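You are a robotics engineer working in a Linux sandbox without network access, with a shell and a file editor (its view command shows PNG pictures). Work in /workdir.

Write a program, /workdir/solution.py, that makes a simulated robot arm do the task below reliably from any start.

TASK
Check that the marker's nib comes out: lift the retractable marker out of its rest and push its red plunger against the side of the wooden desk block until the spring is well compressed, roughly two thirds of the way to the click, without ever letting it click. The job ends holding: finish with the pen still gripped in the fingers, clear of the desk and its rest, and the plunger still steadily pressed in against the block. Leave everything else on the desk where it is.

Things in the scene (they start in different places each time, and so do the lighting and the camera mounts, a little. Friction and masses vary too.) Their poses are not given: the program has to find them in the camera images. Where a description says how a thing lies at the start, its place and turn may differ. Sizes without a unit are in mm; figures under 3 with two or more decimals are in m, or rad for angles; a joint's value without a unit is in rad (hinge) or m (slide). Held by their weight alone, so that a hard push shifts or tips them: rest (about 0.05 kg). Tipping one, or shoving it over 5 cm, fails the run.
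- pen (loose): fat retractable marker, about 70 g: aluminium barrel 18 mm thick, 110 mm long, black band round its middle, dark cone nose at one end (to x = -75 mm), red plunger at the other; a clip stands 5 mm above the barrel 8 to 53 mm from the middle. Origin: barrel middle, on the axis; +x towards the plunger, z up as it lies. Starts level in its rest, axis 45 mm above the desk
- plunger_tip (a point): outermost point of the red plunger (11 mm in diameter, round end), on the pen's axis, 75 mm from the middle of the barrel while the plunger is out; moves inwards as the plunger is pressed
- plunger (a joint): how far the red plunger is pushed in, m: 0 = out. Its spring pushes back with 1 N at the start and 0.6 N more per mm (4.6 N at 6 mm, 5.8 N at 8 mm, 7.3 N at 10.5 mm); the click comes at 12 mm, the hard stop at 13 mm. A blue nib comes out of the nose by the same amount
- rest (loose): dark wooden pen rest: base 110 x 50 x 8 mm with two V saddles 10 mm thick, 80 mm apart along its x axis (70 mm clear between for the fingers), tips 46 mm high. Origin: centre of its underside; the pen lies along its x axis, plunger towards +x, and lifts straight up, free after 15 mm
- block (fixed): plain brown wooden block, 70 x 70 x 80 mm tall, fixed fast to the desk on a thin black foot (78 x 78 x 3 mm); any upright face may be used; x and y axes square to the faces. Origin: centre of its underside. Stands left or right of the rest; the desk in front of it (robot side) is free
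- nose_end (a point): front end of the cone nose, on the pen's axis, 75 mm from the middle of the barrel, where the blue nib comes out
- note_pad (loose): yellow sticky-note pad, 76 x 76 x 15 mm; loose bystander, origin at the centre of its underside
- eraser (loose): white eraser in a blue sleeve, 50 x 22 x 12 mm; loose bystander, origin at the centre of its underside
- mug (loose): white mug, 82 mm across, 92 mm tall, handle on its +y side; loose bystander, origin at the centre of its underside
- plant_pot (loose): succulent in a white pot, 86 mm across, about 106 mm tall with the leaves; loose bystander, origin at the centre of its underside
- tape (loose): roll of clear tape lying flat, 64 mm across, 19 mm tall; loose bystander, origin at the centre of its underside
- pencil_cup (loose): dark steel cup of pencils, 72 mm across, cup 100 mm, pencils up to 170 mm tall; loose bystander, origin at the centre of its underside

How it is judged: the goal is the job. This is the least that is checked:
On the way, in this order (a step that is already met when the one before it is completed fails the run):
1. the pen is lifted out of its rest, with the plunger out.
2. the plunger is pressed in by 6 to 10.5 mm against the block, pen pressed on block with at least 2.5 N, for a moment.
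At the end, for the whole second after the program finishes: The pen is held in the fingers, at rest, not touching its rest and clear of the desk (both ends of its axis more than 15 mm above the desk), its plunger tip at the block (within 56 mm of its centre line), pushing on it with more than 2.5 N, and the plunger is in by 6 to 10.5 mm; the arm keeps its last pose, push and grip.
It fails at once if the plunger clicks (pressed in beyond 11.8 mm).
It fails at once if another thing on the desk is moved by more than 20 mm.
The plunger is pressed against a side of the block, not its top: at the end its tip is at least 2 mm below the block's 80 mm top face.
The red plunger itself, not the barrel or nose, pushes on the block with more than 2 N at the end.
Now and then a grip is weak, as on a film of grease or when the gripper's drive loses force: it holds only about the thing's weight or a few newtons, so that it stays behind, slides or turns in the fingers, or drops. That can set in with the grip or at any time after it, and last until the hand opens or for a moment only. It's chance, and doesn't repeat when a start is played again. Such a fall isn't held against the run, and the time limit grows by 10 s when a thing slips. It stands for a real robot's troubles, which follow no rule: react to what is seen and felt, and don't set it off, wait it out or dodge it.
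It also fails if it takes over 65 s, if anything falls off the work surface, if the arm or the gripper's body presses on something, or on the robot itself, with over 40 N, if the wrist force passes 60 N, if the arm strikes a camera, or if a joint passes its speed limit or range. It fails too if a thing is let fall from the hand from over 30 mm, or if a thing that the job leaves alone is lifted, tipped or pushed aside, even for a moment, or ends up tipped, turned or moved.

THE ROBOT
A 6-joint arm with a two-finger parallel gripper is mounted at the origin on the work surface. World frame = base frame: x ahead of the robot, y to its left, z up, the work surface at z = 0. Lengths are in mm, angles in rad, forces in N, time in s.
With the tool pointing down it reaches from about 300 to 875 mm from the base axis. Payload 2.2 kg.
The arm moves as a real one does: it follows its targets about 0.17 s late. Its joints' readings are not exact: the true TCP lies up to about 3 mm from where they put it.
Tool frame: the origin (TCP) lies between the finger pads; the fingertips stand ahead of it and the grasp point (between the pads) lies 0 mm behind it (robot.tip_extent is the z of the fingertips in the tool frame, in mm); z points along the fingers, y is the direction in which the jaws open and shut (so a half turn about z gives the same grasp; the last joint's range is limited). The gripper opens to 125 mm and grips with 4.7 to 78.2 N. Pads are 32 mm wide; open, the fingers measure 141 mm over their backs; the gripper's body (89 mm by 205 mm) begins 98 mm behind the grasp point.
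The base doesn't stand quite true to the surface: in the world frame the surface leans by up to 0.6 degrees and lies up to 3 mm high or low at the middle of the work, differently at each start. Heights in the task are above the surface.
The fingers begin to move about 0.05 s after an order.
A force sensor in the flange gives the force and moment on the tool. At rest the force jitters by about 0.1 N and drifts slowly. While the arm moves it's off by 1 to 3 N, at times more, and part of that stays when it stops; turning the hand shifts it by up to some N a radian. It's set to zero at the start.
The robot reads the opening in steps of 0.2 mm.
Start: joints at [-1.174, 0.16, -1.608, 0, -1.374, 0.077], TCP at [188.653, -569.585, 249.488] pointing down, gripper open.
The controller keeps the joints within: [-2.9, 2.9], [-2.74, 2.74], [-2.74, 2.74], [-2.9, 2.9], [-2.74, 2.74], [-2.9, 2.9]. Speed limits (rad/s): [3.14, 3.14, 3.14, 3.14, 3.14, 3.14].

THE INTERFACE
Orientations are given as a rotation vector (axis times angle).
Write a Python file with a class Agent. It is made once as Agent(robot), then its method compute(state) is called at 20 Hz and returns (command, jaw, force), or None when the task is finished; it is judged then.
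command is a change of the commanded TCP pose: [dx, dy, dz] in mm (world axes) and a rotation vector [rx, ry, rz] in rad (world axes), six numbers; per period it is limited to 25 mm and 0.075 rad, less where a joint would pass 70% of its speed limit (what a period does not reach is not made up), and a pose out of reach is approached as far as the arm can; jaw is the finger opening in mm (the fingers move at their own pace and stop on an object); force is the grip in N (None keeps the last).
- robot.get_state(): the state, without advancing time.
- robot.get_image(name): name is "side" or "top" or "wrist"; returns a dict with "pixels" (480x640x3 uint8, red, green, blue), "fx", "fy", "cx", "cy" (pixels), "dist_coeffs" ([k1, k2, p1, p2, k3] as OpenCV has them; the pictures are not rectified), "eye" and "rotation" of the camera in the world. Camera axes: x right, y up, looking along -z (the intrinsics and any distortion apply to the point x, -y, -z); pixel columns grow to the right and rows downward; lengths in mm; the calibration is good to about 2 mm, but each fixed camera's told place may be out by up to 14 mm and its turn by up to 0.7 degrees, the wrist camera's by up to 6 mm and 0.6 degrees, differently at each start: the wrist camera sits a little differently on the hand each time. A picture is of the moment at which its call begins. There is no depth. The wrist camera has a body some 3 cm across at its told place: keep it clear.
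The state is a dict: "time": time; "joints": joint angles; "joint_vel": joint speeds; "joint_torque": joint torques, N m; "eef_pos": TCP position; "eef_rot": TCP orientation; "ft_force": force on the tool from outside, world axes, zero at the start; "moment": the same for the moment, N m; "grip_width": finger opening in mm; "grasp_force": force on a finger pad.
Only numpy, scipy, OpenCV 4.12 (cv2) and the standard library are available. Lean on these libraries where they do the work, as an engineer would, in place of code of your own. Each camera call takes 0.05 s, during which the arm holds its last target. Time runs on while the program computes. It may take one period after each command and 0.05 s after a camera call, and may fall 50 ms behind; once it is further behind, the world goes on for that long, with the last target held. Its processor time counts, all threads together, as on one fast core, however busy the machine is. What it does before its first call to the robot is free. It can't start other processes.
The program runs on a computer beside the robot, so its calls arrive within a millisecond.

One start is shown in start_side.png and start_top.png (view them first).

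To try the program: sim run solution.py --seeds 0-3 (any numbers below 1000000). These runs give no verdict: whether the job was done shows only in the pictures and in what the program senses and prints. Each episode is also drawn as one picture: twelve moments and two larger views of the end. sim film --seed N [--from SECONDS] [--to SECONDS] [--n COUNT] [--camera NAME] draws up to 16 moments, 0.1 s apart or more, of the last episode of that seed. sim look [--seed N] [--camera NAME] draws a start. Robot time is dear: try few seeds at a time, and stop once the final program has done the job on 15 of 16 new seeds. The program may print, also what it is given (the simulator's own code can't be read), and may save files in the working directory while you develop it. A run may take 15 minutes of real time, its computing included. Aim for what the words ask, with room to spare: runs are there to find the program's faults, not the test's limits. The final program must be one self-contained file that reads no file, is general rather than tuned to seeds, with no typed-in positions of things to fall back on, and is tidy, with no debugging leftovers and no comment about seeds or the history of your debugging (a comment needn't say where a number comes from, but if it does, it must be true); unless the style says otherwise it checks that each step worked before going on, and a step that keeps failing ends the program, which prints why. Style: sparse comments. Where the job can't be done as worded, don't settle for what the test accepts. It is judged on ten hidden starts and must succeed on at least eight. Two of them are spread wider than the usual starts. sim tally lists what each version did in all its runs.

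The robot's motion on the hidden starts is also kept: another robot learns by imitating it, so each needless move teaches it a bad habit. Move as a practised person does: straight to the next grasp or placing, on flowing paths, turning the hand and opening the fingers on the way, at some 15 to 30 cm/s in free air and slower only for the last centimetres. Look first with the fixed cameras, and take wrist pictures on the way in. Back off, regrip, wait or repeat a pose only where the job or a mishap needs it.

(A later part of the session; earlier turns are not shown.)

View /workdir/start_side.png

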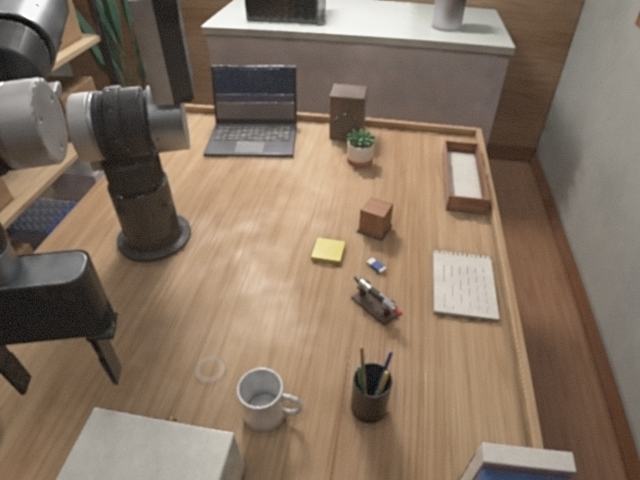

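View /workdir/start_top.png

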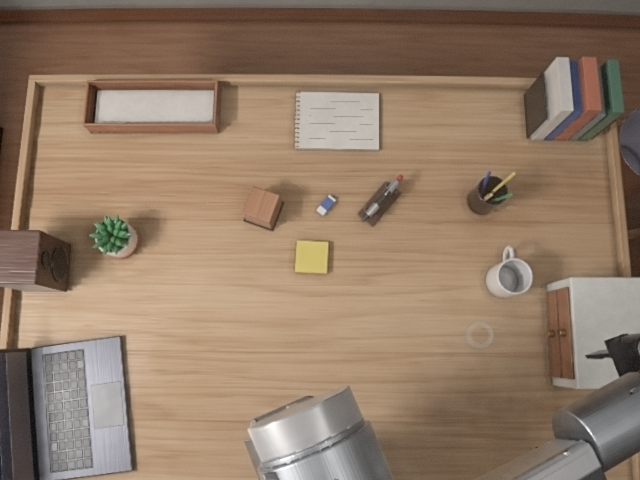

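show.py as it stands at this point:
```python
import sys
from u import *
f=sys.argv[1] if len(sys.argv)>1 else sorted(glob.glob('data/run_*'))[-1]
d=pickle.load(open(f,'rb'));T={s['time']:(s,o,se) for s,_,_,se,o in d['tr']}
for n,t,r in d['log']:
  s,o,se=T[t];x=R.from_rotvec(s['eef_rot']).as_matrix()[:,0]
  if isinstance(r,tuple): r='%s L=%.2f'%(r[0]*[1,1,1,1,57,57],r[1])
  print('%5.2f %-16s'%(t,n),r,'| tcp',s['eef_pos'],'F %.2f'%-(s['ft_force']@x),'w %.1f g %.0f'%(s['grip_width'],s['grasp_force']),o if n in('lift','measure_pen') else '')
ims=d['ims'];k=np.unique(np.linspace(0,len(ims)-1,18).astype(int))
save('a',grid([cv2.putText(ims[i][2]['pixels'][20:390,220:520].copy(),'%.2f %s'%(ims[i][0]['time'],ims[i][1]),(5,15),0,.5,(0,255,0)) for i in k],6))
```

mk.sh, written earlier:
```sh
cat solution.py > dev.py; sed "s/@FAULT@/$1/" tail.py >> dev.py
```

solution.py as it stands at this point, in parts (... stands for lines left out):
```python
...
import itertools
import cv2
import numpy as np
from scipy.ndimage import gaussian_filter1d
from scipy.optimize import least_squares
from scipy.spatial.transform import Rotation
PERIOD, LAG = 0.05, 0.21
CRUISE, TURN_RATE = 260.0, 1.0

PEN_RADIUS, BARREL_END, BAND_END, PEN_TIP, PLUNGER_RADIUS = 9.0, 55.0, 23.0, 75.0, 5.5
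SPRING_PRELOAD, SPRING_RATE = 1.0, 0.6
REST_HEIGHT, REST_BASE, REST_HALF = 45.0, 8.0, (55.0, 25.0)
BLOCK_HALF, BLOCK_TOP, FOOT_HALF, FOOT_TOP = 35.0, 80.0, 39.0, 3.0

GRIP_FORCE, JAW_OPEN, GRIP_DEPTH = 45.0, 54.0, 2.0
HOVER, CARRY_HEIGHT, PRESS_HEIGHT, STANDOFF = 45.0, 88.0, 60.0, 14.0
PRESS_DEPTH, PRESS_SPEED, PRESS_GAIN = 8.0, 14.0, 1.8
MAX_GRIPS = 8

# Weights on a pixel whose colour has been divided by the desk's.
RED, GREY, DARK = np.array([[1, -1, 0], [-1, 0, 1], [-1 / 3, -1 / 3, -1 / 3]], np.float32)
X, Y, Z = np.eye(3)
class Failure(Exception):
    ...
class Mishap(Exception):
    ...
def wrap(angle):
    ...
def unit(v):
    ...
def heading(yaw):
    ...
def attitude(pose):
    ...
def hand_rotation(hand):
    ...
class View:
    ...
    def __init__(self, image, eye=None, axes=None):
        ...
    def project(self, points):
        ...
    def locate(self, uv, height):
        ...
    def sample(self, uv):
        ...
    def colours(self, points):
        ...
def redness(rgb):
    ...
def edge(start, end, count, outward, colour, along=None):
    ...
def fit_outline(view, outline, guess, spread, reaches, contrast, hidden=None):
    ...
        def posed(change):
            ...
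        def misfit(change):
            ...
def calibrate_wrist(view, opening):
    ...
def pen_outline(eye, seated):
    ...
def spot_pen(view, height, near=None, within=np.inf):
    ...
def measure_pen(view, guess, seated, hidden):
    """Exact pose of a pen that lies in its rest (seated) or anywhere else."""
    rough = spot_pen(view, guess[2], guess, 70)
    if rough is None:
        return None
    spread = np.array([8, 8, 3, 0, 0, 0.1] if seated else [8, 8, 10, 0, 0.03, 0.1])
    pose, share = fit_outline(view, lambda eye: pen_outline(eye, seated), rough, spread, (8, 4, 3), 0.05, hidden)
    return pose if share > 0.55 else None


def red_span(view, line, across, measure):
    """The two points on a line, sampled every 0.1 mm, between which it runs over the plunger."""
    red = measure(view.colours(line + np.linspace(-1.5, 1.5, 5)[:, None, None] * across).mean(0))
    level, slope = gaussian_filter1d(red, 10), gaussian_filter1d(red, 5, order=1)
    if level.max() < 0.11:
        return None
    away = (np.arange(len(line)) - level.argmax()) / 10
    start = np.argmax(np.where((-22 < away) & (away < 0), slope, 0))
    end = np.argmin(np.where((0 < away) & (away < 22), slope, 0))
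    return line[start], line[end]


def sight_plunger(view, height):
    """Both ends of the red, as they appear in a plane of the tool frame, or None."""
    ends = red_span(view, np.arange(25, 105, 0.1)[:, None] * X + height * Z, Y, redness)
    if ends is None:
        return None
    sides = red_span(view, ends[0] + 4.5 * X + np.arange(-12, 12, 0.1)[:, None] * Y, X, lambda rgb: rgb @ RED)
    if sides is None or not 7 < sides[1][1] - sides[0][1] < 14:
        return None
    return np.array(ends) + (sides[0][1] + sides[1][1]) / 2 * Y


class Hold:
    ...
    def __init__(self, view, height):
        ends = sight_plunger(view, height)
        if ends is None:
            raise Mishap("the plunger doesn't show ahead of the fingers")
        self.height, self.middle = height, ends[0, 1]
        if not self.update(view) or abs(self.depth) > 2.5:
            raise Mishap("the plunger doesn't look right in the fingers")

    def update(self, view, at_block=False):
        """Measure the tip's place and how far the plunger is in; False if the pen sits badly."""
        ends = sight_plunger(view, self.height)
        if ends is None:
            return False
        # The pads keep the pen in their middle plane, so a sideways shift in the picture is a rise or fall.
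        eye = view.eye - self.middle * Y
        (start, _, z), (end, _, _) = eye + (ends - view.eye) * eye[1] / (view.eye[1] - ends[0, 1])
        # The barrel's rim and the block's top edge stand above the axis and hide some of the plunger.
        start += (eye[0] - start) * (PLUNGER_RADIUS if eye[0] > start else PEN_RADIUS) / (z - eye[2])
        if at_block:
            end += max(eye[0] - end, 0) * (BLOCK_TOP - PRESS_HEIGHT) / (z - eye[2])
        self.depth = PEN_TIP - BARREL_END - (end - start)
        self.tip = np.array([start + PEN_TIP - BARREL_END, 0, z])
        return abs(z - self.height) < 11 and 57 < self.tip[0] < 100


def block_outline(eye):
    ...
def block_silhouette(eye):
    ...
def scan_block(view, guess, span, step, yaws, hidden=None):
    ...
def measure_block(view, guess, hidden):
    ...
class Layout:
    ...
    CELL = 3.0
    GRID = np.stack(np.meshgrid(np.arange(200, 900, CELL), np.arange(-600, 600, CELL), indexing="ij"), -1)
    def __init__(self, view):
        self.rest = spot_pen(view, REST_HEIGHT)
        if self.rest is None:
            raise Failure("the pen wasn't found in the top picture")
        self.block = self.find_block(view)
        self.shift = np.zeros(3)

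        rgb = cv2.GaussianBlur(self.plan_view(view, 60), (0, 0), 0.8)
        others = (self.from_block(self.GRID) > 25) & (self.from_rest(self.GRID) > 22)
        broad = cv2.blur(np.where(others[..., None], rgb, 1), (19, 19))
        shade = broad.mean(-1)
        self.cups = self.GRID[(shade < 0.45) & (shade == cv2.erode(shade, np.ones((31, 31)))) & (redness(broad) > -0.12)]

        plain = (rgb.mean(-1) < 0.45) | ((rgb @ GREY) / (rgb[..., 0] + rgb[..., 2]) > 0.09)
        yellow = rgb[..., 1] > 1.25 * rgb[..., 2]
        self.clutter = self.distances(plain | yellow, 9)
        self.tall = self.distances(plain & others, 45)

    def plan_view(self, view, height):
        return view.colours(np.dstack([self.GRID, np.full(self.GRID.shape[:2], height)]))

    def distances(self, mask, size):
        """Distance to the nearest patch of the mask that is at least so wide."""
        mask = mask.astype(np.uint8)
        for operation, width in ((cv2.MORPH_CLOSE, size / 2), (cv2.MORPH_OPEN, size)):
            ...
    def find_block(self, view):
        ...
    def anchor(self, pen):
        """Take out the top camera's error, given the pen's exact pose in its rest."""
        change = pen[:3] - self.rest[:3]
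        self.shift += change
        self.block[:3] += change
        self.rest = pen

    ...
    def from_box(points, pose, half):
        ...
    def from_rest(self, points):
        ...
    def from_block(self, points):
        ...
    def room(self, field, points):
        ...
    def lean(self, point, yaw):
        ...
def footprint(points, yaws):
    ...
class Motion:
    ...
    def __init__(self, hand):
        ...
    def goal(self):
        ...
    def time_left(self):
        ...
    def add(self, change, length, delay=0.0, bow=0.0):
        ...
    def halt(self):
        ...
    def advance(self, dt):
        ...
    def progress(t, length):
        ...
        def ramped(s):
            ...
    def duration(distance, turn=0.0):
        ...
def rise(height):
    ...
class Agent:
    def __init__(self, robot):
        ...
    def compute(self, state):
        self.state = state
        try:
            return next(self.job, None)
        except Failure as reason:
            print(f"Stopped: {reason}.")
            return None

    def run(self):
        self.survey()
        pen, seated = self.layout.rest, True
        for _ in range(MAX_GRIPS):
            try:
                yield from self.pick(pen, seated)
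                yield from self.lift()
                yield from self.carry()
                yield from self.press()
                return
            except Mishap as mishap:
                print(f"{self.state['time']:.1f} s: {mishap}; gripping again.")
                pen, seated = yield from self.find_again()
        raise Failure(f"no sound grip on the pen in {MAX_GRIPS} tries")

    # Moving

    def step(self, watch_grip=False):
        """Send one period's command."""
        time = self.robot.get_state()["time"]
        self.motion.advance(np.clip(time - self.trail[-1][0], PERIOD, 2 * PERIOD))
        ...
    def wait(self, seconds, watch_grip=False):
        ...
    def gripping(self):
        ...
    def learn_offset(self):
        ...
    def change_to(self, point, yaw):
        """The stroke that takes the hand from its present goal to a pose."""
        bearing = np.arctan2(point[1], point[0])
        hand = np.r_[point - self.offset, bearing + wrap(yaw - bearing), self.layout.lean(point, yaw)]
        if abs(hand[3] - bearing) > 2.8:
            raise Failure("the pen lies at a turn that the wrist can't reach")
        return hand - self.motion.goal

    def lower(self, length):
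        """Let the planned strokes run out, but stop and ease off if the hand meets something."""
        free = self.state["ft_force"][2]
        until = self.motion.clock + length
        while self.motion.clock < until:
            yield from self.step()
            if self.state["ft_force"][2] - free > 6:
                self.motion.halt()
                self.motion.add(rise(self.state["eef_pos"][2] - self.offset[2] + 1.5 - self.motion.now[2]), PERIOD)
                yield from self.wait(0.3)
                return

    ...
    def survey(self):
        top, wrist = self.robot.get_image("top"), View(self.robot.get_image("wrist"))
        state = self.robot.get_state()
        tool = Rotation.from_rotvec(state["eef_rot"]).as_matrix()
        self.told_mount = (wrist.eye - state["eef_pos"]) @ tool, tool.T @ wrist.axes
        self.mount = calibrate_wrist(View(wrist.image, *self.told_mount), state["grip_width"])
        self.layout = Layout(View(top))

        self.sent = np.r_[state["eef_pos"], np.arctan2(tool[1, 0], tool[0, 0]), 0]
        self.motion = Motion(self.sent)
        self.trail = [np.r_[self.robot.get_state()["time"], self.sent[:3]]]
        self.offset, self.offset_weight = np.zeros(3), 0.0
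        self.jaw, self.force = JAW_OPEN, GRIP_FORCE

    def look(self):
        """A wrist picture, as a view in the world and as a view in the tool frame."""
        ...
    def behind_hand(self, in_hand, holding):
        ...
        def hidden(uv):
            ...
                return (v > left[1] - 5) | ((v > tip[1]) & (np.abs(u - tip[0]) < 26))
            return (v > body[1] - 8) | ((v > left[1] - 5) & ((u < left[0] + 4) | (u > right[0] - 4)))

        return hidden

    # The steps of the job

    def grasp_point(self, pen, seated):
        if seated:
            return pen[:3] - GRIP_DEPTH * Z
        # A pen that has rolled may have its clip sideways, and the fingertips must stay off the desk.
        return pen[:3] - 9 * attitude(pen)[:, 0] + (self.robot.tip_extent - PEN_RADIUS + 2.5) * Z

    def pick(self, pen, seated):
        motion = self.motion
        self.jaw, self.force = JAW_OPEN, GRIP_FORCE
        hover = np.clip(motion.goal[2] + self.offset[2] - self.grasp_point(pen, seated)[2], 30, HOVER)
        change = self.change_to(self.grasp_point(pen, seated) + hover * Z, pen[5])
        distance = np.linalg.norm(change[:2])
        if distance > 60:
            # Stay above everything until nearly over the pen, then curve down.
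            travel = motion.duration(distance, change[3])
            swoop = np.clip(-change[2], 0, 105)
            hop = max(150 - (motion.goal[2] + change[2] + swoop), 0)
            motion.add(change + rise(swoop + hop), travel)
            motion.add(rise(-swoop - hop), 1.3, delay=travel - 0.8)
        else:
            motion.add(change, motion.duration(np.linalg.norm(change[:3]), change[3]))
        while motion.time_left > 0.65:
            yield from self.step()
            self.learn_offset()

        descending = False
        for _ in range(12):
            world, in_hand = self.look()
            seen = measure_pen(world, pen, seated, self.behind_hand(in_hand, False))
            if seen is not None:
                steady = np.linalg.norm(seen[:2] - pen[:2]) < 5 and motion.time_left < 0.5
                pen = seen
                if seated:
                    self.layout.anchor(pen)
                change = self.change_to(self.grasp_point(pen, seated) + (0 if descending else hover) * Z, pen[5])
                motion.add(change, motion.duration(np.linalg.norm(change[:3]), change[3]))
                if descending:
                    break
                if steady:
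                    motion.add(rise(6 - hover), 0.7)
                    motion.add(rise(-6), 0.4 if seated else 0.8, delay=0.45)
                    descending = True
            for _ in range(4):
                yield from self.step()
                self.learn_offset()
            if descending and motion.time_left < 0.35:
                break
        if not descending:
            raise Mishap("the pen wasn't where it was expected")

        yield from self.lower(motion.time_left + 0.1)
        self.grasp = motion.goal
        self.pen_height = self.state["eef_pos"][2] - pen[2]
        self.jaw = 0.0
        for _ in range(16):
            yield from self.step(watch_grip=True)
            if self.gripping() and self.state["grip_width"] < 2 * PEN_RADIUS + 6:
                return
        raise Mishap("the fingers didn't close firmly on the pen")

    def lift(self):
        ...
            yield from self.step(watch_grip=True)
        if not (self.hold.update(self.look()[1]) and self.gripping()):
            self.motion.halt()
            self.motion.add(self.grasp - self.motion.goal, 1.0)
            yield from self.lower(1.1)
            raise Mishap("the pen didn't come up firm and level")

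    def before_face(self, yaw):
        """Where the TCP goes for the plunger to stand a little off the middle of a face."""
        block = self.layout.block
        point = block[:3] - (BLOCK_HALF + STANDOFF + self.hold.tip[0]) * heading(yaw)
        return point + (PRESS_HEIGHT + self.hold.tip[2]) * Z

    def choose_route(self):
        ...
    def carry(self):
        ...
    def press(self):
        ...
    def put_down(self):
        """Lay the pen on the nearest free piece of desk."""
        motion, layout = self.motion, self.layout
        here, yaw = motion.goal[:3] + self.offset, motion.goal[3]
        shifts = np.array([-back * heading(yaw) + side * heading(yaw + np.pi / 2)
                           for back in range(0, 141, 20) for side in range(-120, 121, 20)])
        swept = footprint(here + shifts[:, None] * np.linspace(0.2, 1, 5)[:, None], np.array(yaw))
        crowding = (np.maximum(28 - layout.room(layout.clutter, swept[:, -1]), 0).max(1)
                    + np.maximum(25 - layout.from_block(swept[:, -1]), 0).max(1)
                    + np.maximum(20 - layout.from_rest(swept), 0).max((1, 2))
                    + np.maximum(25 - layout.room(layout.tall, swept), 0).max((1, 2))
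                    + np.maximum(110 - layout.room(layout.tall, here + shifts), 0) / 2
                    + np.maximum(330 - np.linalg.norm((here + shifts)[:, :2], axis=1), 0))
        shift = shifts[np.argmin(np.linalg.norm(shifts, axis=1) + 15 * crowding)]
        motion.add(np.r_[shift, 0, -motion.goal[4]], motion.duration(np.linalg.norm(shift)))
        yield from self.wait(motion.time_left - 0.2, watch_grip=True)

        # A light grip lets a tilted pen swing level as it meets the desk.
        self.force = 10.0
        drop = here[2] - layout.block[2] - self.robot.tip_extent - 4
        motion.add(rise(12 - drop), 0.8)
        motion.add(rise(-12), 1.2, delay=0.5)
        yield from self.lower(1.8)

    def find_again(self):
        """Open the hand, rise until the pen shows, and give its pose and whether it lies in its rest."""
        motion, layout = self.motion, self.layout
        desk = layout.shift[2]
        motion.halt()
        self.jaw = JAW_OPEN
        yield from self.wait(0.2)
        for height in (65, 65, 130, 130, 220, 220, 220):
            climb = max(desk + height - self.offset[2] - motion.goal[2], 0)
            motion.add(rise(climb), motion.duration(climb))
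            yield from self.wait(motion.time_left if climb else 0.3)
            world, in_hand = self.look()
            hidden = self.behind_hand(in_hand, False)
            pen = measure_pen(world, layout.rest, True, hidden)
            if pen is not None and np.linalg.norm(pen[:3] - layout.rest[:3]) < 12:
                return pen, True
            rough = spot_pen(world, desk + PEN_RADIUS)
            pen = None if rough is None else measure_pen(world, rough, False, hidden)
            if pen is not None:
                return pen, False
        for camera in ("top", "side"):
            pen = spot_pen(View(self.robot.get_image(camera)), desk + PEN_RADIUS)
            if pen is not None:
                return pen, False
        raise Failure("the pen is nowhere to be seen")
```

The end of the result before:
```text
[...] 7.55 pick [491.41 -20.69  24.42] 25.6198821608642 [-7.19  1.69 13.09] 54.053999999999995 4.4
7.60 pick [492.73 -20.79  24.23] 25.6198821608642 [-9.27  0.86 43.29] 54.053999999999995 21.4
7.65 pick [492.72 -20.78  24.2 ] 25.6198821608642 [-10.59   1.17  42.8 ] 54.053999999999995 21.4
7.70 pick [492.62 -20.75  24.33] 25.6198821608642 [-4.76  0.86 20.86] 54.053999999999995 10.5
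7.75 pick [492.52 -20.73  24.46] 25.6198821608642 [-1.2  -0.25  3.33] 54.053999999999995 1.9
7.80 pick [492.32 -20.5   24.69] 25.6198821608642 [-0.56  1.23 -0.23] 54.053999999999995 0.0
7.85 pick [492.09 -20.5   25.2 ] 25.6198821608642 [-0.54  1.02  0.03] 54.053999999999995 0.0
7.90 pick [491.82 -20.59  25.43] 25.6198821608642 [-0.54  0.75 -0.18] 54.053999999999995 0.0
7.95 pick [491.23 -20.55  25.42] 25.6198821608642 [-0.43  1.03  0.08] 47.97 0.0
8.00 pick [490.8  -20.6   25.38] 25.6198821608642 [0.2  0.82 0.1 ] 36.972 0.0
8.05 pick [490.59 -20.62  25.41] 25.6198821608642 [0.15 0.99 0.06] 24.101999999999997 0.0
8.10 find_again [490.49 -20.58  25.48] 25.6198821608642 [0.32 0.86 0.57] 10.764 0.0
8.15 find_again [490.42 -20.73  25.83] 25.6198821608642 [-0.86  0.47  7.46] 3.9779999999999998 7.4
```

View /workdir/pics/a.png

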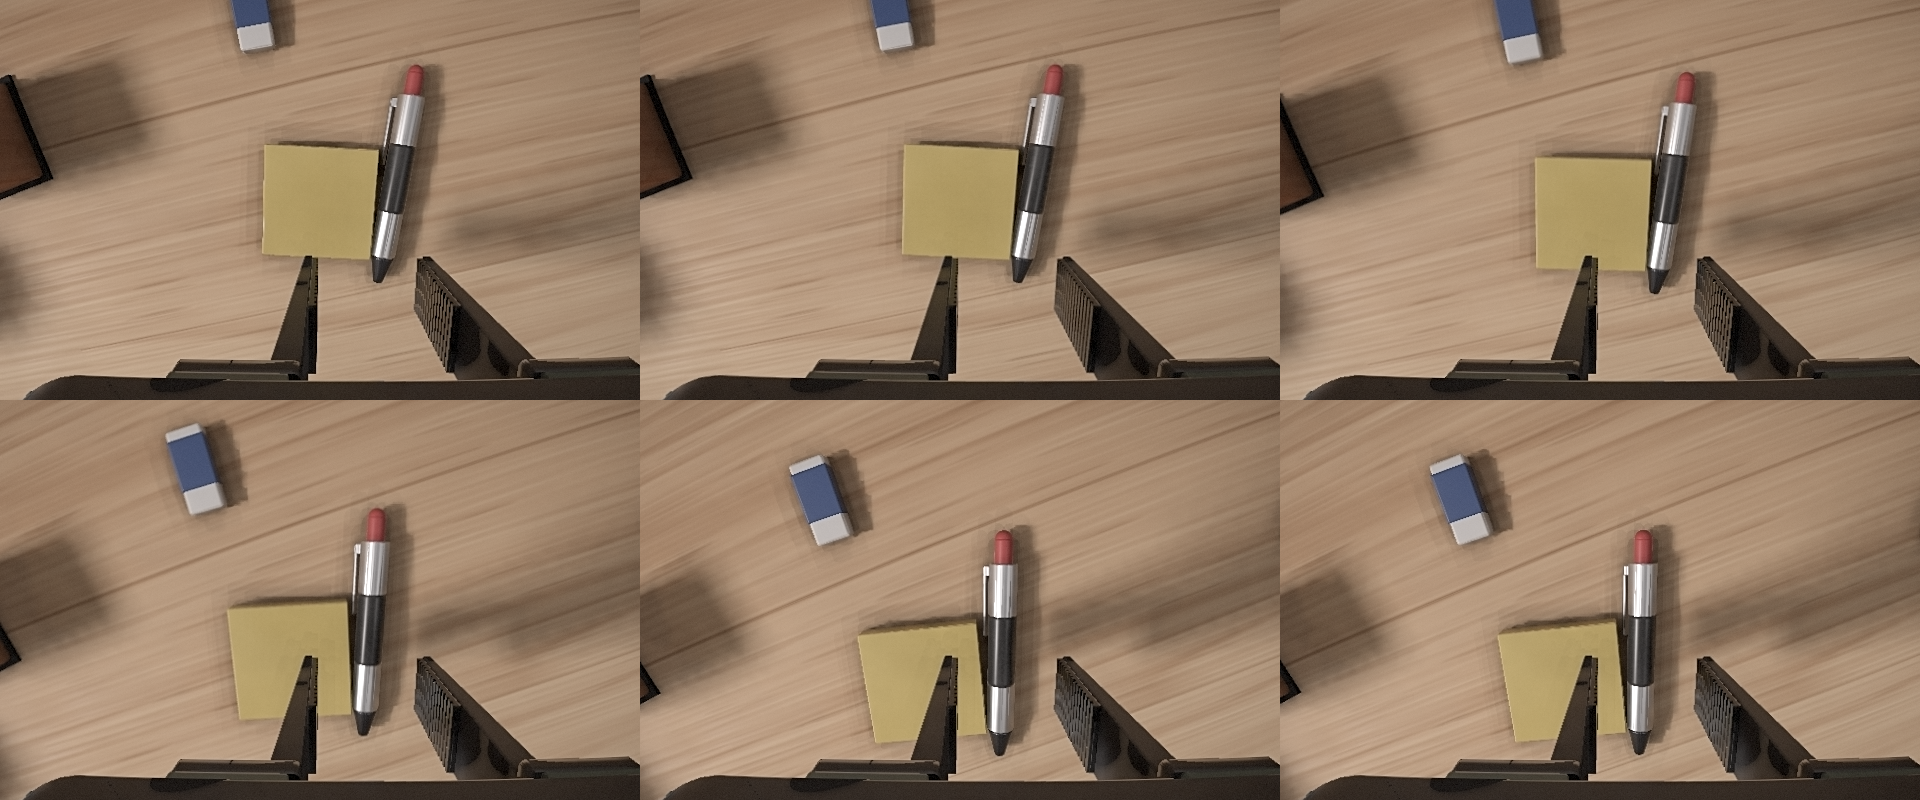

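```bash
cd /workdir; python3 - <<'E'
s=open('solution.py').read()
def rep(a,b):
    global s
    assert s.count(a)==1,a
    s=s.replace(a,b)
def between(a,b,new):
    global s
    i=s.index(a);j=s.index(b,i);s=s[:i]+new+s[j:]
rep("GRIP_FORCE, JAW_OPEN, GRIP_DEPTH = 45.0, 54.0, 2.0","GRIP_FORCE, JAW_OPEN, JAW_NARROW, GRIP_DEPTH = 45.0, 54.0, 33.0, 2.0\nBEHIND_CLIP = -9.0")
rep("def edge(",'''def colourless(rgb):
    """Dark, grey or white things, as against the desk."""
    return (rgb.mean(-1) < 0.42) | ((rgb @ GREY) / (rgb[..., 0] + rgb[..., 2] + 0.01) > 0.09)


def yellow(rgb):
    return rgb[..., 1] > 1.25 * rgb[..., 2]


def edge(''')
between("        plain = (rgb.mean","\n    def plan_view",'''        self.clutter = self.distances(colourless(rgb) | yellow(rgb), 9)
        self.tall = self.distances(colourless(rgb) & others, 45)
''')
rep("[8, 8, 10, 0, 0.03, 0.1]","[8, 8, 10, 0, 0.06, 0.1]")
rep("def red_span(",'''def clear_station(view, pen, hidden, blocked):
    """How far from its middle to grip a pen on the desk, so that the fingers come down on nothing else."""
    stations = np.r_[BEHIND_CLIP, np.arange(-54, 55, 6)]
    patch = np.array([(x, s * y, 0) for x in range(-20, 21, 4) for y in (17, 21, 25, 29) for s in (-1, 1)])
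    turn = attitude(pen)
    uv = view.project((stations[:, None, None] * X + patch) @ turn.T + pen[:3])
    rgb = view.sample(uv)
    taken = (colourless(rgb) | yellow(rgb) | (redness(rgb) > 0.06)) & ~hidden(uv)
    cost = np.maximum(taken.mean(1) - 0.02, 0) + 0.0004 * np.abs(stations - BEHIND_CLIP)
    for point in blocked:
        cost += np.linalg.norm((pen[:3] + stations[:, None] * turn[:, 0] - point)[:, :2], axis=1) < 20
    return stations[cost.argmin()]


def red_span(''')
between("    def run(self):","    # Moving",'''    def run(self):
        self.survey()
        pen, seated = self.layout.rest, True
        for _ in range(MAX_GRIPS):
            try:
                yield from self.pick(pen, seated)
                yield from self.lift(seated)
                yield from self.carry()
                yield from self.press()
                return
            except Mishap as mishap:
                print(f"{self.state['time']:.1f} s: {mishap}; gripping again.")
            pen, seated = yield from self.find_again()
        raise Failure(f"no sound grip on the pen in {MAX_GRIPS} tries")

''')
between("    def lower(self","    # Seeing",'''    def lower(self):
        """Let the planned strokes run out; if the hand meets something, ease off and give False."""
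        free = self.state["ft_force"][2]
        while self.motion.time_left > -0.1:
            yield from self.step()
            if self.state["ft_force"][2] - free > 6:
                self.motion.halt()
                self.motion.add(rise(self.state["eef_pos"][2] - self.offset[2] + 1.5 - self.motion.now[2]), PERIOD)
                yield from self.wait(0.3)
                return False
        return True

''')
rep("yield from self.lower(1.8)","yield from self.lower()")
rep("        self.jaw, self.force = JAW_OPEN, GRIP_FORCE\n\n    def look","        self.jaw, self.force = JAW_OPEN, GRIP_FORCE\n        self.grasp, self.blocked = None, []\n\n    def look")
between("    def grasp_point","    def before_face",'''    def grasp_point(self, pen, seated, station):
        if seated:
            return pen[:3] - GRIP_DEPTH * Z
        return pen[:3] + station * attitude(pen)[:, 0] + (self.robot.tip_extent - PEN_RADIUS + 2.5) * Z

    def reach(self, point, yaw):
        motion = self.motion
        change = self.change_to(point, yaw)
        distance = np.linalg.norm(change[:2])
        if distance > 90:
            # Stay above everything until nearly there, then curve down.
            travel = motion.duration(distance, change[3])
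            swoop = max(min(-change[2], 105), 140 - point[2])
            climb = max(change[2] + swoop, 0)
            delay = 0.3 if climb else 0.0
            motion.add(rise(climb), motion.duration(climb))
            motion.add(change + rise(swoop - climb), travel, delay)
            motion.add(rise(-swoop), 1.3, delay + travel - 0.8)
        else:
            motion.add(change, motion.duration(np.linalg.norm(change[:3]), change[3]))
        while motion.time_left > 0.65:
            yield from self.step()
            self.learn_offset()

    def pick(self, pen, seated):
        motion, layout = self.motion, self.layout
        self.jaw, self.force = JAW_OPEN, GRIP_FORCE
        station, descending = BEHIND_CLIP, False
        point = self.grasp_point(pen, seated, station)
        hover = np.clip(motion.goal[2] + self.offset[2] - point[2], 30, HOVER)
        yield from self.reach(point + hover * Z, pen[5])

        for _ in range(14):
            world, in_hand = self.look()
            hidden = self.behind_hand(in_hand, False)
            seen = measure_pen(world, pen, seated, hidden)
            if seen is not None:
                pen = seen
                if seated:
                    layout.anchor(pen) if self.grasp is None else layout.move_rest(pen)
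                elif not descending and station == BEHIND_CLIP and pen[2] < layout.shift[2] + 2 * PEN_RADIUS:
                    station = clear_station(world, pen, hidden, self.blocked)
                point = self.grasp_point(pen, seated, station)
                change = self.change_to(point + (0 if descending else hover) * Z, pen[5])
                away = np.linalg.norm((point - self.state["eef_pos"])[:2])
                steady = np.linalg.norm(change[:2]) < 5 and motion.time_left < 0.5 and (seated or away < 5)
                motion.add(change, motion.duration(np.linalg.norm(change[:3]), change[3]))
                if descending:
                    break
                if steady:
                    descending = True
                    gentle, seconds = (6, 0.4) if seated else (20, 1.3)
                    motion.add(rise(gentle - hover), 0.7)
                    motion.add(rise(-gentle), seconds, delay=0.45)
                    if not seated:
                        self.jaw = JAW_NARROW
                        break
            for _ in range(4):
                yield from self.step()
                self.learn_offset()
            if descending and motion.time_left < 0.35:
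                break
        if not descending:
            raise Mishap("the pen wasn't where it was expected")

        if not (yield from self.lower()):
            self.blocked.append(point)
            if self.state["eef_pos"][2] > point[2] + 3:
                raise Mishap("a finger came down on something")
        self.grasp = motion.goal
        self.pen_height = self.state["eef_pos"][2] - pen[2]
        self.awkward = not seated and (abs(station - BEHIND_CLIP) > 10 or abs(pen[4]) > 0.12)
        self.jaw = 0.0
        for _ in range(16):
            yield from self.step(watch_grip=True)
            if self.gripping() and self.state["grip_width"] < 2 * PEN_RADIUS + 7:
                return
        raise Mishap("the fingers didn't close firmly on the pen")

    def lift(self, seated):
        motion, layout = self.motion, self.layout
        here = self.state["eef_pos"]
        nearly_there = layout.from_block(here) < 180 < 1.5 * layout.from_rest(here)
        top = layout.shift[2] + (PRESS_HEIGHT + 6 if nearly_there else CARRY_HEIGHT)
        motion.add(rise(top - here[2]), motion.duration(top - here[2]))
        yield from self.step(watch_grip=True)
        self.hold = Hold(self.look()[1], self.pen_height)
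        while self.state["eef_pos"][2] < top - 28 and motion.time_left > -0.5:
            yield from self.step(watch_grip=True)
        if not self.awkward and self.hold.update(self.look()[1]) and abs(self.hold.depth) < 3 and self.gripping():
            return
        if seated or not self.gripping():
            motion.halt()
            motion.add(self.grasp - motion.goal, 1.0)
            yield from self.lower()
        else:
            yield from self.put_down()
        raise Mishap("the pen didn't come up firm and level")

''')
rep("                    layout.anchor(pen) if self.grasp is None else layout.move_rest(pen)\n","""                    if self.grasp is None:
                        layout.anchor(pen)
                    layout.rest = pen
""")
rep("        self.block[:3] += change\n        self.rest = pen\n","        self.block[:3] += change\n")
between("        if ends is None:\n            raise Mishap(\"the plunger doesn't show","    def update","""        self.height, self.middle = height, 0.0 if ends is None else np.clip(ends[0, 1], -1, 1)

""")
rep("""        self.jaw = JAW_OPEN
        yield from self.wait(0.2)
""","""        self.jaw = JAW_NARROW
        yield from self.wait(0.15)
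""")
rep("""            yield from self.wait(motion.time_left if climb else 0.3)
""","""            yield from self.wait(max(motion.time_left - 0.2, 0.1))
            self.jaw = JAW_OPEN
            yield from self.wait(0.2)
""")
open('solution.py','w').write(s)
E
: > out.txt; for p in "drop 2,8,9"; do set -- $p; sh mk.sh $1; sim run dev.py --seeds $2 | tee -a out.txt; done;  for f in $(grep -o 'data/run.*' out.txt); do python3 show.py $f | awk '!/held/ || /False/|| ++n%6==1' | cut -c1-130; echo; done
```

```text
seed 2: ran (33.96 s, 0.11 s of it while the program computed)
  peaks (forces smoothed over 0.04 s; joint_speed as a share of its limit): {'wrist_N': 25.28, 'joint_speed': 0.2}
  printed:
    6.1 s: the pen left the fingers; gripping again.
    9.0 s: a finger came down on something; gripping again.
    11.7 s: a finger came down on something; gripping again.
    14.8 s: a finger came down on something; gripping again.
    17.8 s: a finger came down on something; gripping again.
    24.5 s: the pen didn't come up firm and level; gripping again.
    Holding the plunger 8.1 mm in, pushing with about 6.1 N.
    data/run_1799224999417691496.pkl
seed 8: ran (16.1 s, 0.1 s of it while the program computed)
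  peaks (forces smoothed over 0.04 s; joint_speed as a share of its limit): {'wrist_N': 5.47, 'joint_speed': 0.27}
  printed:
    6.5 s: the pen left the fingers; gripping again.
    Holding the plunger 8.4 mm in, pushing with about 5.0 N.
    data/run_1799224981580396066.pkl
seed 9: ran (31.45 s, 0.1 s of it while the program computed)
  peaks (forces smoothed over 0.04 s; joint_speed as a share of its limit): {'wrist_N': 20.38, 'joint_speed': 0.22}
  printed:
    7.7 s: the pen left the fingers; gripping again.
    10.9 s: a finger came down on something; gripping again.
    14.2 s: a finger came down on something; gripping again.
    17.3 s: a finger came down on something; gripping again.
    20.4 s: a finger came down on something; gripping again.
    23.2 s: a finger came down on something; gripping again.
    26.2 s: a finger came down on something; gripping again.
    29.3 s: a finger came down on something; gripping again.
    Stopped: no sound grip on the pen in 8 tries.
    data/run_1799224996001029515.pkl
seed 2 drawn, picture: /workdir/pics/film_38_2.png
seed 8 drawn, picture: /workdir/pics/film_38_8.png
seed 9 drawn, picture: /workdir/pics/film_38_9.png
3 run
 0.00 pick             [ 189.49 -568.98  249.28] | tcp [ 189.49 -568.98  249.28] F -0.00 w 125.0 g 0 
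 2.56 measure_pen      [ 530.66 -276.08   38.56    0.      0.     -0.58] | tcp [ 539.65 -281.14  163.84] F 0.57 w 54.1 g 0 [0.05 0
 2.81 measure_pen      [ 530.6  -275.99   38.73    0.      0.     -0.59] | tcp [ 547.9  -276.67  126.43] F -0.38 w 54.1 g 0 [-0.07
 3.06 measure_pen      [ 530.82 -276.01   39.5     0.      0.     -0.59] | tcp [ 534.64 -276.85   91.69] F 0.47 w 54.1 g 0 [-0.   
 4.06 lift             [ 530.27 -276.87   37.19] | tcp [ 530.27 -276.87   37.19] F -0.35 w 17.3 g 45 [-0.    0.02  0.86]
 4.56 held             True tip [75.23  0.   -0.84] h -2.0 d -0.15 mid 0.30 | tcp [ 529.05 -276.18   58.19] F 0.02 w 17.3 g 45 
 4.56 carry            [ 529.05 -276.18   58.19] | tcp [ 529.05 -276.18   58.19] F 0.02 w 17.3 g 45 
 6.06 find_again       [459.36 -27.07  83.82] | tcp [459.36 -27.07  83.82] F 1.19 w 9.1 g 0 
 6.61 measure_pen      None | tcp [454.2   11.89  82.51] F 0.25 w 51.9 g 0 [-0.    0.02  0.86]
 6.61 measure_pen      [498.87 -23.47   5.63   0.    -0.    -0.37] | tcp [454.2   11.89  82.51] F 0.25 w 51.9 g 0 [-0.    0.02  0.
 6.61 pick             [454.2   11.89  82.51] | tcp [454.2   11.89  82.51] F 0.25 w 51.9 g 0 
 6.76 measure_pen      [498.96 -23.24   5.45   0.    -0.01  -0.38] | tcp [454.21  11.79  82.19] F 0.01 w 53.8 g 0 [-0.14 -0.18  0.
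 7.01 measure_pen      [499.   -23.81   5.63   0.    -0.01  -0.37] | tcp [460.11   7.07  76.46] F 0.27 w 54.1 g 0 [-0.52 -0.21  0.
 7.26 measure_pen      [498.82 -23.57   5.69   0.    -0.01  -0.37] | tcp [480.1  -11.63  61.42] F -0.91 w 54.1 g 0 [-0.68 -0.18  0
 7.51 measure_pen      [498.49 -23.08   5.85   0.    -0.01  -0.37] | tcp [489.24 -20.6   54.84] F 0.10 w 54.1 g 0 [-1.05 -0.21  0.
 8.96 find_again       [490.71 -20.15  24.54] | tcp [490.71 -20.15  24.54] F 0.74 w 33.0 g 0 
 9.76 measure_pen      None | tcp [491.58 -19.89  58.03] F 0.53 w 51.9 g 0 [-1.05 -0.21  0.19]
 9.76 measure_pen      [498.5  -23.28   6.34   0.    -0.02  -0.37] | tcp [491.58 -19.89  58.03] F 0.53 w 51.9 g 0 [-1.05 -0.21  0.
 9.76 pick             [491.58 -19.89  58.03] | tcp [491.58 -19.89  58.03] F 0.53 w 51.9 g 0 
 9.76 measure_pen      [498.36 -23.25   5.87   0.    -0.02  -0.37] | tcp [491.58 -19.89  58.03] F 0.53 w 51.9 g 0 [-1.05 -0.21  0.
10.06 measure_pen      [498.4  -23.23   6.19   0.    -0.02  -0.37] | tcp [489.77 -19.51  59.62] F -1.15 w 54.1 g 0 [-0.96 -0.26  0
10.31 measure_pen      [498.33 -23.1    5.62   0.    -0.02  -0.37] | tcp [474.   -13.86  55.6 ] F 0.51 w 54.1 g 0 [-0.9  -0.32  0.
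11.71 find_again       [470.86 -12.37  24.62] | tcp [470.86 -12.37  24.62] F 0.40 w 33.0 g 0 
12.51 measure_pen      None | tcp [471.7  -12.3   57.94] F -0.26 w 51.9 g 0 [-0.9  -0.32  0.25]
12.51 measure_pen      [498.61 -23.16   5.86   0.    -0.02  -0.37] | tcp [471.7  -12.3   57.94] F -0.26 w 51.9 g 0 [-0.9  -0.32  0
12.51 pick             [471.7  -12.3   57.94] | tcp [471.7  -12.3   57.94] F -0.26 w 51.9 g 0 
12.51 measure_pen      [498.52 -23.36   5.93   0.    -0.01  -0.37] | tcp [471.7  -12.3   57.94] F -0.26 w 51.9 g 0 [-0.9  -0.32  0
12.81 measure_pen      [498.78 -23.41   5.86   0.    -0.01  -0.37] | tcp [473.77 -12.63  59.42] F 2.38 w 54.1 g 0 [-0.9 -0.3  0.2]
13.06 measure_pen      [498.69 -23.64   6.01   0.    -0.01  -0.37] | tcp [504.27 -25.36  56.28] F -1.61 w 54.1 g 0 [-0.93 -0.23  0
13.31 measure_pen      [498.54 -22.55   6.43   0.    -0.01  -0.39] | tcp [514.73 -29.94  55.09] F 1.02 w 54.1 g 0 [-1.12 -0.2   0.
14.81 find_again       [515.96 -29.96  24.4 ] | tcp [515.96 -29.96  24.4 ] F 0.23 w 33.0 g 0 
15.61 measure_pen      None | tcp [516.76 -29.7   58.14] F 0.51 w 51.9 g 0 [-1.12 -0.2   0.1 ]
15.61 measure_pen      [498.46 -23.23   6.87   0.    -0.02  -0.38] | tcp [516.76 -29.7   58.14] F 0.51 w 51.9 g 0 [-1.12 -0.2   0.
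15.61 pick             [516.76 -29.7   58.14] | tcp [516.76 -29.7   58.14] F 0.51 w 51.9 g 0 
15.61 measure_pen      [498.06 -23.65   6.31   0.    -0.02  -0.37] | tcp [516.76 -29.7   58.14] F 0.51 w 51.9 g 0 [-1.12 -0.2   0.
15.91 measure_pen      [497.81 -23.6    6.05   0.    -0.01  -0.37] | tcp [513.9  -28.8   60.14] F -1.66 w 54.1 g 0 [-1.02 -0.27  0
16.16 measure_pen      [497.36 -23.39   5.74   0.    -0.01  -0.37] | tcp [477.33 -14.9   57.2 ] F 2.45 w 54.1 g 0 [-1.01 -0.29  0.
16.41 measure_pen      [498.39 -23.78   5.65   0.    -0.01  -0.37] | tcp [450.97  -4.76  56.03] F 0.61 w 54.1 g 0 [-0.78 -0.34  0.
17.81 find_again       [448.41  -4.41  24.7 ] | tcp [448.41  -4.41  24.7 ] F 0.48 w 33.0 g 0 
18.61 measure_pen      None | tcp [449.18  -4.56  57.88] F 0.59 w 51.9 g 0 [-0.78 -0.34  0.29]
18.61 measure_pen      [498.67 -23.68   6.03   0.    -0.01  -0.37] | tcp [449.18  -4.56  57.88] F 0.59 w 51.9 g 0 [-0.78 -0.34  0.
18.61 pick             [449.18  -4.56  57.88] | tcp [449.18  -4.56  57.88] F 0.59 w 51.9 g 0 
18.71 measure_pen      [498.7  -23.51   5.66   0.    -0.01  -0.37] | tcp [448.24  -4.64  59.  ] F 0.31 w 53.8 g 0 [-0.76 -0.35  0.
18.96 measure_pen      [498.9  -23.75   5.65   0.    -0.01  -0.37] | tcp [455.    -7.26  59.2 ] F 2.24 w 54.1 g 0 [-0.74 -0.4   0.
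19.21 measure_pen      [498.85 -24.01   5.18   0.    -0.    -0.37] | tcp [498.25 -23.87  56.6 ] F -0.09 w 54.1 g 0 [-0.78 -0.39  0
19.46 measure_pen      [498.69 -23.49   6.15   0.    -0.03  -0.38] | tcp [533.21 -38.07  54.04] F -0.97 w 54.1 g 0 [-0.99 -0.37  0
21.46 lift             [537.97 -39.3   12.27] | tcp [537.97 -39.3   12.27] F 0.61 w 17.3 g 45 [-0.99 -0.37  0.14]
22.11 put_down         [538.52 -39.15  57.1 ] | tcp [538.52 -39.15  57.1 ] F 0.05 w 17.3 g 45 
24.46 find_again       [523.4  -76.44  12.41] | tcp [523.4  -76.44  12.41] F -0.14 w 17.8 g 6 
25.36 measure_pen      None | tcp [524.27 -76.43  58.08] F 0.87 w 51.9 g 0 [-0.99 -0.37  0.14]
25.36 measure_pen      [482.86 -59.69   5.57   0.    -0.02  -0.39] | tcp [524.27 -76.43  58.08] F 0.87 w 51.9 g 0 [-0.99 -0.37  0.
25.36 pick             [524.27 -76.43  58.08] | tcp [524.27 -76.43  58.08] F 0.87 w 51.9 g 0 
25.51 measure_pen      [483.11 -59.38   5.43   0.    -0.02  -0.4 ] | tcp [522.82 -76.34  58.9 ] F 1.03 w 53.8 g 0 [-0.99 -0.39  0.
25.76 measure_pen      [482.82 -59.29   5.56   0.    -0.03  -0.39] | tcp [513.59 -73.2   58.96] F -1.80 w 54.1 g 0 [-0.88 -0.52  0
26.01 measure_pen      [482.59 -59.85   5.57   0.    -0.01  -0.38] | tcp [486.64 -60.78  56.62] F 1.06 w 54.1 g 0 [-0.85 -0.57  0.
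26.26 measure_pen      [483.22 -60.03   5.78   0.    -0.01  -0.38] | tcp [475.79 -56.17  55.43] F 0.38 w 54.1 g 0 [-0.69 -0.61  0.
28.26 lift             [474.88 -56.68  10.16] | tcp [474.88 -56.68  10.16] F 0.37 w 17.3 g 45 [-0.69 -0.61  0.32]
28.91 carry            [475.15 -56.61  54.88] | tcp [475.15 -56.61  54.88] F 1.36 w 17.3 g 45 
30.11 measure_block    [589.37 262.    -5.5    0.     0.     0.09] | tcp [463.16 123.23  82.19] F 0.32 w 17.3 g 45 
30.41 measure_block    [590.12 260.58  -5.5    0.     0.     0.1 ] | tcp [458.47 195.89  78.1 ] F -0.04 w 17.3 g 45 
30.41 press            [458.47 195.89  78.1 ] | tcp [458.47 195.89  78.1 ] F -0.04 w 17.3 g 45 
31.11 held             True tip [83.97  0.    3.6 ] h 4.4 d -1.60 mid -0.15 | tcp [465.31 249.11  58.6 ] F 0.53 w 17.3 g 45 
31.71 held             True tip [84.04  0.    4.01] h 4.4 d 1.24 mid -0.15 | tcp [473.64 249.51  58.07] F 2.77 w 17.3 g 45 
32.31 held             True tip [83.97  0.    3.6 ] h 4.4 d 7.46 mid -0.15 | tcp [479.24 250.02  57.94] F 6.11 w 17.3 g 45 

 0.00 pick             [ 189.41 -569.01  249.28] | tcp [ 189.41 -569.01  249.28] F -0.00 w 125.0 g 0 
 3.10 measure_pen      [ 649.41 -189.44   40.64    0.      0.      0.04] | tcp [ 648.82 -199.82  156.77] F -6.33 w 54.1 g 0 [-0.33
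 3.35 measure_pen      [ 649.17 -189.27   40.53    0.      0.      0.04] | tcp [ 656.29 -196.86  121.26] F -8.27 w 54.1 g 0 [-0.34
 3.60 measure_pen      [ 649.47 -189.04   41.13    0.      0.      0.04] | tcp [ 650.35 -191.96   90.53] F -6.82 w 54.1 g 0 [-0.53
 4.60 lift             [ 649.57 -189.65   39.17] | tcp [ 649.57 -189.65   39.17] F -6.04 w 17.3 g 45 [-0.53  0.03  0.52]
 5.10 held             True tip [75.34  0.   -3.06] h -1.7 d 0.14 mid -0.20 | tcp [ 648.17 -189.34   59.85] F -5.44 w 17.3 g 45 
 5.10 carry            [ 648.17 -189.34   59.85] | tcp [ 648.17 -189.34   59.85] F -5.44 w 17.3 g 45 
 6.55 find_again       [578.43 -64.11  85.85] | tcp [578.43 -64.11  85.85] F -7.88 w 9.1 g 0 
 7.10 measure_pen      None | tcp [566.52 -15.92  84.35] F -8.65 w 51.9 g 0 [-0.53  0.03  0.52]
 7.10 measure_pen      [557.26 -83.79   6.26   0.    -0.02   0.68] | tcp [566.52 -15.92  84.35] F -8.65 w 51.9 g 0 [-0.53  0.03  0
 7.10 pick             [566.52 -15.92  84.35] | tcp [566.52 -15.92  84.35] F -8.65 w 51.9 g 0 
 7.60 measure_pen      [555.31 -82.26   5.39   0.    -0.     0.7 ] | tcp [563.65 -26.39  78.99] F -9.32 w 54.1 g 0 [-0.52 -0.36  0
 7.85 measure_pen      [554.94 -81.86   5.48   0.    -0.02   0.7 ] | tcp [558.12 -54.43  68.78] F -8.88 w 54.1 g 0 [-0.5  -0.26  0
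 8.10 measure_pen      [555.02 -81.4    5.98   0.     0.01   0.7 ] | tcp [550.24 -79.99  57.94] F -7.62 w 54.1 g 0 [-0.51 -0.09  0
 8.35 measure_pen      [555.05 -80.99   6.16   0.     0.01   0.7 ] | tcp [548.21 -87.34  55.02] F -8.58 w 54.1 g 0 [-0.54 -0.04  0
10.35 lift             [548.17 -87.28  10.66] | tcp [548.17 -87.28  10.66] F -8.14 w 17.3 g 45 [-0.54 -0.04  0.41]
11.05 carry            [548.94 -87.25  63.39] | tcp [548.94 -87.25  63.39] F -8.27 w 17.3 g 45 
11.95 measure_block    None | tcp [543.15  14.99  84.33] F -8.50 w 17.3 g 45 
12.25 measure_block    [544.46 278.65  -3.87   0.     0.    -0.  ] | tcp [538.68  88.21  79.58] F -8.32 w 17.3 g 45 
12.55 measure_block    [543.22 277.66  -3.87   0.     0.    -0.  ] | tcp [537.75 135.87  63.28] F -8.95 w 17.3 g 45 
12.55 press            [537.75 135.87  63.28] | tcp [537.75 135.87  63.28] F -8.95 w 17.3 g 45 
13.15 held             True tip [85.19  0.    2.67] h 4.5 d 0.58 mid -0.45 | tcp [542.28 148.43  58.06] F -7.67 w 17.3 g 45 
13.75 held             True tip [85.31  0.    2.21] h 4.5 d 1.12 mid -0.45 | tcp [543.02 157.88  58.09] F -6.32 w 17.3 g 45 
14.35 held             True tip [85.57  0.    0.84] h 4.5 d 7.13 mid -0.45 | tcp [542.95 163.71  58.15] F -2.82 w 17.3 g 45 

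 0.00 pick             [ 187.28 -564.12  240.42] | tcp [ 187.28 -564.12  240.42] F -0.00 w 125.0 g 0 
 4.20 measure_pen      [581.51 215.34  41.02   0.     0.     0.27] | tcp [593.19 209.43 168.  ] F 0.82 w 54.1 g 0 [ 0.25 -4.44  8.
 4.45 measure_pen      [581.17 215.07  40.41   0.     0.     0.27] | tcp [600.63 217.5  132.77] F -1.97 w 54.1 g 0 [ 0.38 -4.7   8
 4.70 measure_pen      [581.12 215.12  40.6    0.     0.     0.27] | tcp [587.58 215.08  95.24] F 0.62 w 54.1 g 0 [ 0.75 -4.9   9.
 5.70 lift             [582.25 214.33  39.06] | tcp [582.25 214.33  39.06] F 0.62 w 17.3 g 45 [ 0.75 -4.9   9.42]
 6.20 held             True tip [74.24  0.   -1.62] h -1.3 d -0.06 mid 0.05 | tcp [580.97 213.9   59.99] F 0.77 w 17.3 g 45 
 6.20 carry            [580.97 213.9   59.99] | tcp [580.97 213.9   59.99] F 0.77 w 17.3 g 45 
 7.70 find_again       [519.68  15.13  84.76] | tcp [519.68  15.13  84.76] F 1.61 w 9.1 g 0 
 8.25 measure_pen      None | tcp [510.02 -15.87  83.99] F 0.94 w 51.9 g 0 [ 0.75 -4.9   9.42]
 8.25 measure_pen      [513.53  33.24   9.19   0.    -0.02  -0.41] | tcp [510.02 -15.87  83.99] F 0.94 w 51.9 g 0 [ 0.75 -4.9   9.
 8.25 pick             [510.02 -15.87  83.99] | tcp [510.02 -15.87  83.99] F 0.94 w 51.9 g 0 
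 8.75 measure_pen      [513.42  33.91   8.47   0.    -0.01  -0.41] | tcp [509.17  -8.88  79.22] F 0.83 w 54.1 g 0 [ 1.24 -5.3   9.
 9.00 measure_pen      [512.51  32.12   6.25   0.    -0.01  -0.37] | tcp [506.92  10.96  70.41] F 0.81 w 54.1 g 0 [ 1.31 -5.52  9.
 9.25 measure_pen      [511.85  29.86   6.23   0.     0.    -0.33] | tcp [488.6   37.17  59.76] F 2.78 w 54.1 g 0 [ 1.34 -5.75  9.
 9.50 measure_pen      [512.81  30.58   6.38   0.     0.    -0.36] | tcp [479.53  43.96  55.51] F 1.24 w 54.1 g 0 [ 1.45 -5.93  9.
10.95 find_again       [479.38  43.27  24.58] | tcp [479.38  43.27  24.58] F 1.41 w 33.0 g 0 
11.75 measure_pen      None | tcp [480.4   43.52  58.89] F 1.34 w 51.9 g 0 [ 1.45 -5.93  9.4 ]
11.75 measure_pen      [512.62  30.19   6.68   0.    -0.01  -0.35] | tcp [480.4   43.52  58.89] F 1.34 w 51.9 g 0 [ 1.45 -5.93  9.
11.75 pick             [480.4   43.52  58.89] | tcp [480.4   43.52  58.89] F 1.34 w 51.9 g 0 
11.75 measure_pen      [512.03  28.32   6.26   0.     0.    -0.32] | tcp [480.4   43.52  58.89] F 1.34 w 51.9 g 0 [ 1.45 -5.93  9.
12.05 measure_pen      [512.16  28.22   6.44   0.    -0.01  -0.32] | tcp [480.52  43.25  60.62] F 2.15 w 54.1 g 0 [ 1.43 -5.85  9.
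12.30 measure_pen      [512.65  29.67   6.31   0.     0.    -0.34] | tcp [496.06  34.57  57.2 ] F 0.42 w 54.1 g 0 [ 1.35 -5.73  9.
12.55 measure_pen      [512.42  29.8    6.55   0.     0.01  -0.34] | tcp [504.87  30.72  55.67] F 2.11 w 54.1 g 0 [ 1.25 -5.73  9.
12.80 measure_pen      [512.39  29.78   6.52   0.     0.    -0.34] | tcp [520.93  26.77  55.88] F 1.58 w 54.1 g 0 [ 1.32 -5.68  9.
14.25 find_again       [524.37  25.67  24.59] | tcp [524.37  25.67  24.59] F 1.23 w 33.0 g 0 
15.05 measure_pen      None | tcp [525.12  25.82  58.98] F 1.31 w 51.9 g 0 [ 1.32 -5.68  9.4 ]
15.05 measure_pen      [512.13  29.81   6.61   0.    -0.01  -0.34] | tcp [525.12  25.82  58.98] F 1.31 w 51.9 g 0 [ 1.32 -5.68  9.
15.05 pick             [525.12  25.82  58.98] | tcp [525.12  25.82  58.98] F 1.31 w 51.9 g 0 
15.05 measure_pen      [512.11  29.87   6.35   0.    -0.01  -0.34] | tcp [525.12  25.82  58.98] F 1.31 w 51.9 g 0 [ 1.32 -5.68  9.
15.35 measure_pen      [512.01  29.76   6.28   0.     0.    -0.34] | tcp [523.71  25.63  60.3 ] F 1.28 w 54.1 g 0 [ 1.34 -5.7   9.
15.60 measure_pen      [512.34  29.65   6.39   0.    -0.01  -0.34] | tcp [526.67  24.47  56.95] F 2.92 w 54.1 g 0 [ 1.41 -5.72  9.
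15.85 measure_pen      [512.02  29.89   5.98   0.    -0.01  -0.35] | tcp [544.5   18.44  55.57] F 1.03 w 54.1 g 0 [ 1.34 -5.67  9.
17.30 find_again       [546.67  17.71  24.35] | tcp [546.67  17.71  24.35] F 0.84 w 33.0 g 0 
18.10 measure_pen      None | tcp [547.31  17.88  58.89] F 1.86 w 51.9 g 0 [ 1.34 -5.67  9.47]
18.10 measure_pen      [511.94  29.91   6.39   0.    -0.01  -0.35] | tcp [547.31  17.88  58.89] F 1.86 w 51.9 g 0 [ 1.34 -5.67  9.
18.10 pick             [547.31  17.88  58.89] | tcp [547.31  17.88  58.89] F 1.86 w 51.9 g 0 
18.20 measure_pen      [511.89  29.8    6.08   0.    -0.01  -0.34] | tcp [546.43  17.71  60.27] F 1.59 w 53.8 g 0 [ 1.36 -5.67  9.
18.45 measure_pen      [511.46  29.81   5.97   0.    -0.01  -0.34] | tcp [540.81  18.49  60.63] F 0.31 w 54.1 g 0 [ 1.45 -5.77  9.
18.70 measure_pen      [511.54  30.15   6.27   0.     0.01  -0.34] | tcp [514.85  28.6   57.39] F 1.13 w 54.1 g 0 [ 1.48 -5.84  9.
18.95 measure_pen      [512.33  29.84   6.7    0.     0.    -0.34] | tcp [501.6   33.87  56.05] F 1.47 w 54.1 g 0 [ 1.61 -5.84  9.
20.40 find_again       [501.56  34.22  24.73] | tcp [501.56  34.22  24.73] F 1.61 w 33.0 g 1 
21.20 measure_pen      None | tcp [502.14  34.34  58.74] F 1.09 w 51.9 g 0 [ 1.61 -5.84  9.62]
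21.20 measure_pen      [512.31  29.85   6.79   0.    -0.    -0.34] | tcp [502.14  34.34  58.74] F 1.09 w 51.9 g 0 [ 1.61 -5.84  9.
21.20 pick             [502.14  34.34  58.74] | tcp [502.14  34.34  58.74] F 1.09 w 51.9 g 0 
21.20 measure_pen      [512.3   29.88   6.86   0.     0.    -0.34] | tcp [502.14  34.34  58.74] F 1.09 w 51.9 g 0 [ 1.61 -5.84  9.
21.50 measure_pen      [512.55  29.92   6.76   0.     0.01  -0.35] | tcp [503.11  33.66  60.27] F 2.83 w 54.1 g 0 [ 1.57 -5.79  9.
21.75 measure_pen      [512.38  29.91   6.44   0.     0.01  -0.35] | tcp [519.18  27.14  56.34] F 0.52 w 54.1 g 0 [ 1.46 -5.76  9.
23.20 find_again       [524.36  25.98  24.54] | tcp [524.36  25.98  24.54] F 1.36 w 33.0 g 0 
24.00 measure_pen      None | tcp [524.94  26.12  58.79] F 0.83 w 51.9 g 0 [ 1.46 -5.76  9.58]
24.00 measure_pen      [512.08  29.75   6.4    0.    -0.01  -0.34] | tcp [524.94  26.12  58.79] F 0.83 w 51.9 g 0 [ 1.46 -5.76  9.
24.00 pick             [524.94  26.12  58.79] | tcp [524.94  26.12  58.79] F 0.83 w 51.9 g 0 
24.00 measure_pen      [511.99  29.68   6.32   0.    -0.    -0.34] | tcp [524.94  26.12  58.79] F 0.83 w 51.9 g 0 [ 1.46 -5.76  9.
24.30 measure_pen      [511.76  29.76   6.49   0.     0.    -0.34] | tcp [521.81  25.92  60.95] F -0.63 w 54.1 g 0 [ 1.5  -5.8   9
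24.55 measure_pen      [511.67  30.08   6.58   0.     0.01  -0.34] | tcp [487.87  37.9   57.26] F 3.28 w 54.1 g 0 [ 1.52 -5.86  9.
24.80 measure_pen      [511.95  27.97   6.58   0.    -0.    -0.31] | tcp [473.78  43.74  56.95] F 1.58 w 54.1 g 0 [ 1.7  -5.91  9.
26.25 find_again       [472.08  41.01  24.61] | tcp [472.08  41.01  24.61] F 2.55 w 33.0 g 1 
27.05 measure_pen      None | tcp [472.95  41.21  58.53] F 0.82 w 51.9 g 0 [ 1.7  -5.91  9.7 ]
27.05 measure_pen      [512.    28.21   6.31   0.    -0.01  -0.31] | tcp [472.95  41.21  58.53] F 0.82 w 51.9 g 0 [ 1.7  -5.91  9.
27.05 pick             [472.95  41.21  58.53] | tcp [472.95  41.21  58.53] F 0.82 w 51.9 g 0 
27.05 measure_pen      [512.63  30.25   6.97   0.    -0.01  -0.35] | tcp [472.95  41.21  58.53] F 0.82 w 51.9 g 0 [ 1.7  -5.91  9.
27.35 measure_pen      [512.12  27.86   6.52   0.     0.    -0.31] | tcp [474.58  40.19  60.46] F 2.75 w 54.1 g 0 [ 1.66 -5.89  9.
27.60 measure_pen      [512.93  29.7    5.68   0.     0.01  -0.35] | tcp [511.96  28.58  58.09] F -0.98 w 54.1 g 0 [ 1.67 -5.87  9
27.85 measure_pen      [511.89  29.79   5.75   0.    -0.    -0.34] | tcp [542.8   17.58  54.53] F 0.97 w 54.1 g 0 [ 1.45 -5.83  9.
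29.30 find_again       [546.46  17.51  24.36] | tcp [546.46  17.51  24.36] F 1.02 w 33.0 g 0 
30.10 measure_pen      None | tcp [547.1   17.88  58.86] F 1.28 w 51.9 g 0 [ 1.45 -5.83  9.54]
30.10 measure_pen      [511.58  29.89   5.69   0.    -0.    -0.34] | tcp [547.1   17.88  58.86] F 1.28 w 51.9 g 0 [ 1.45 -5.83  9.
```

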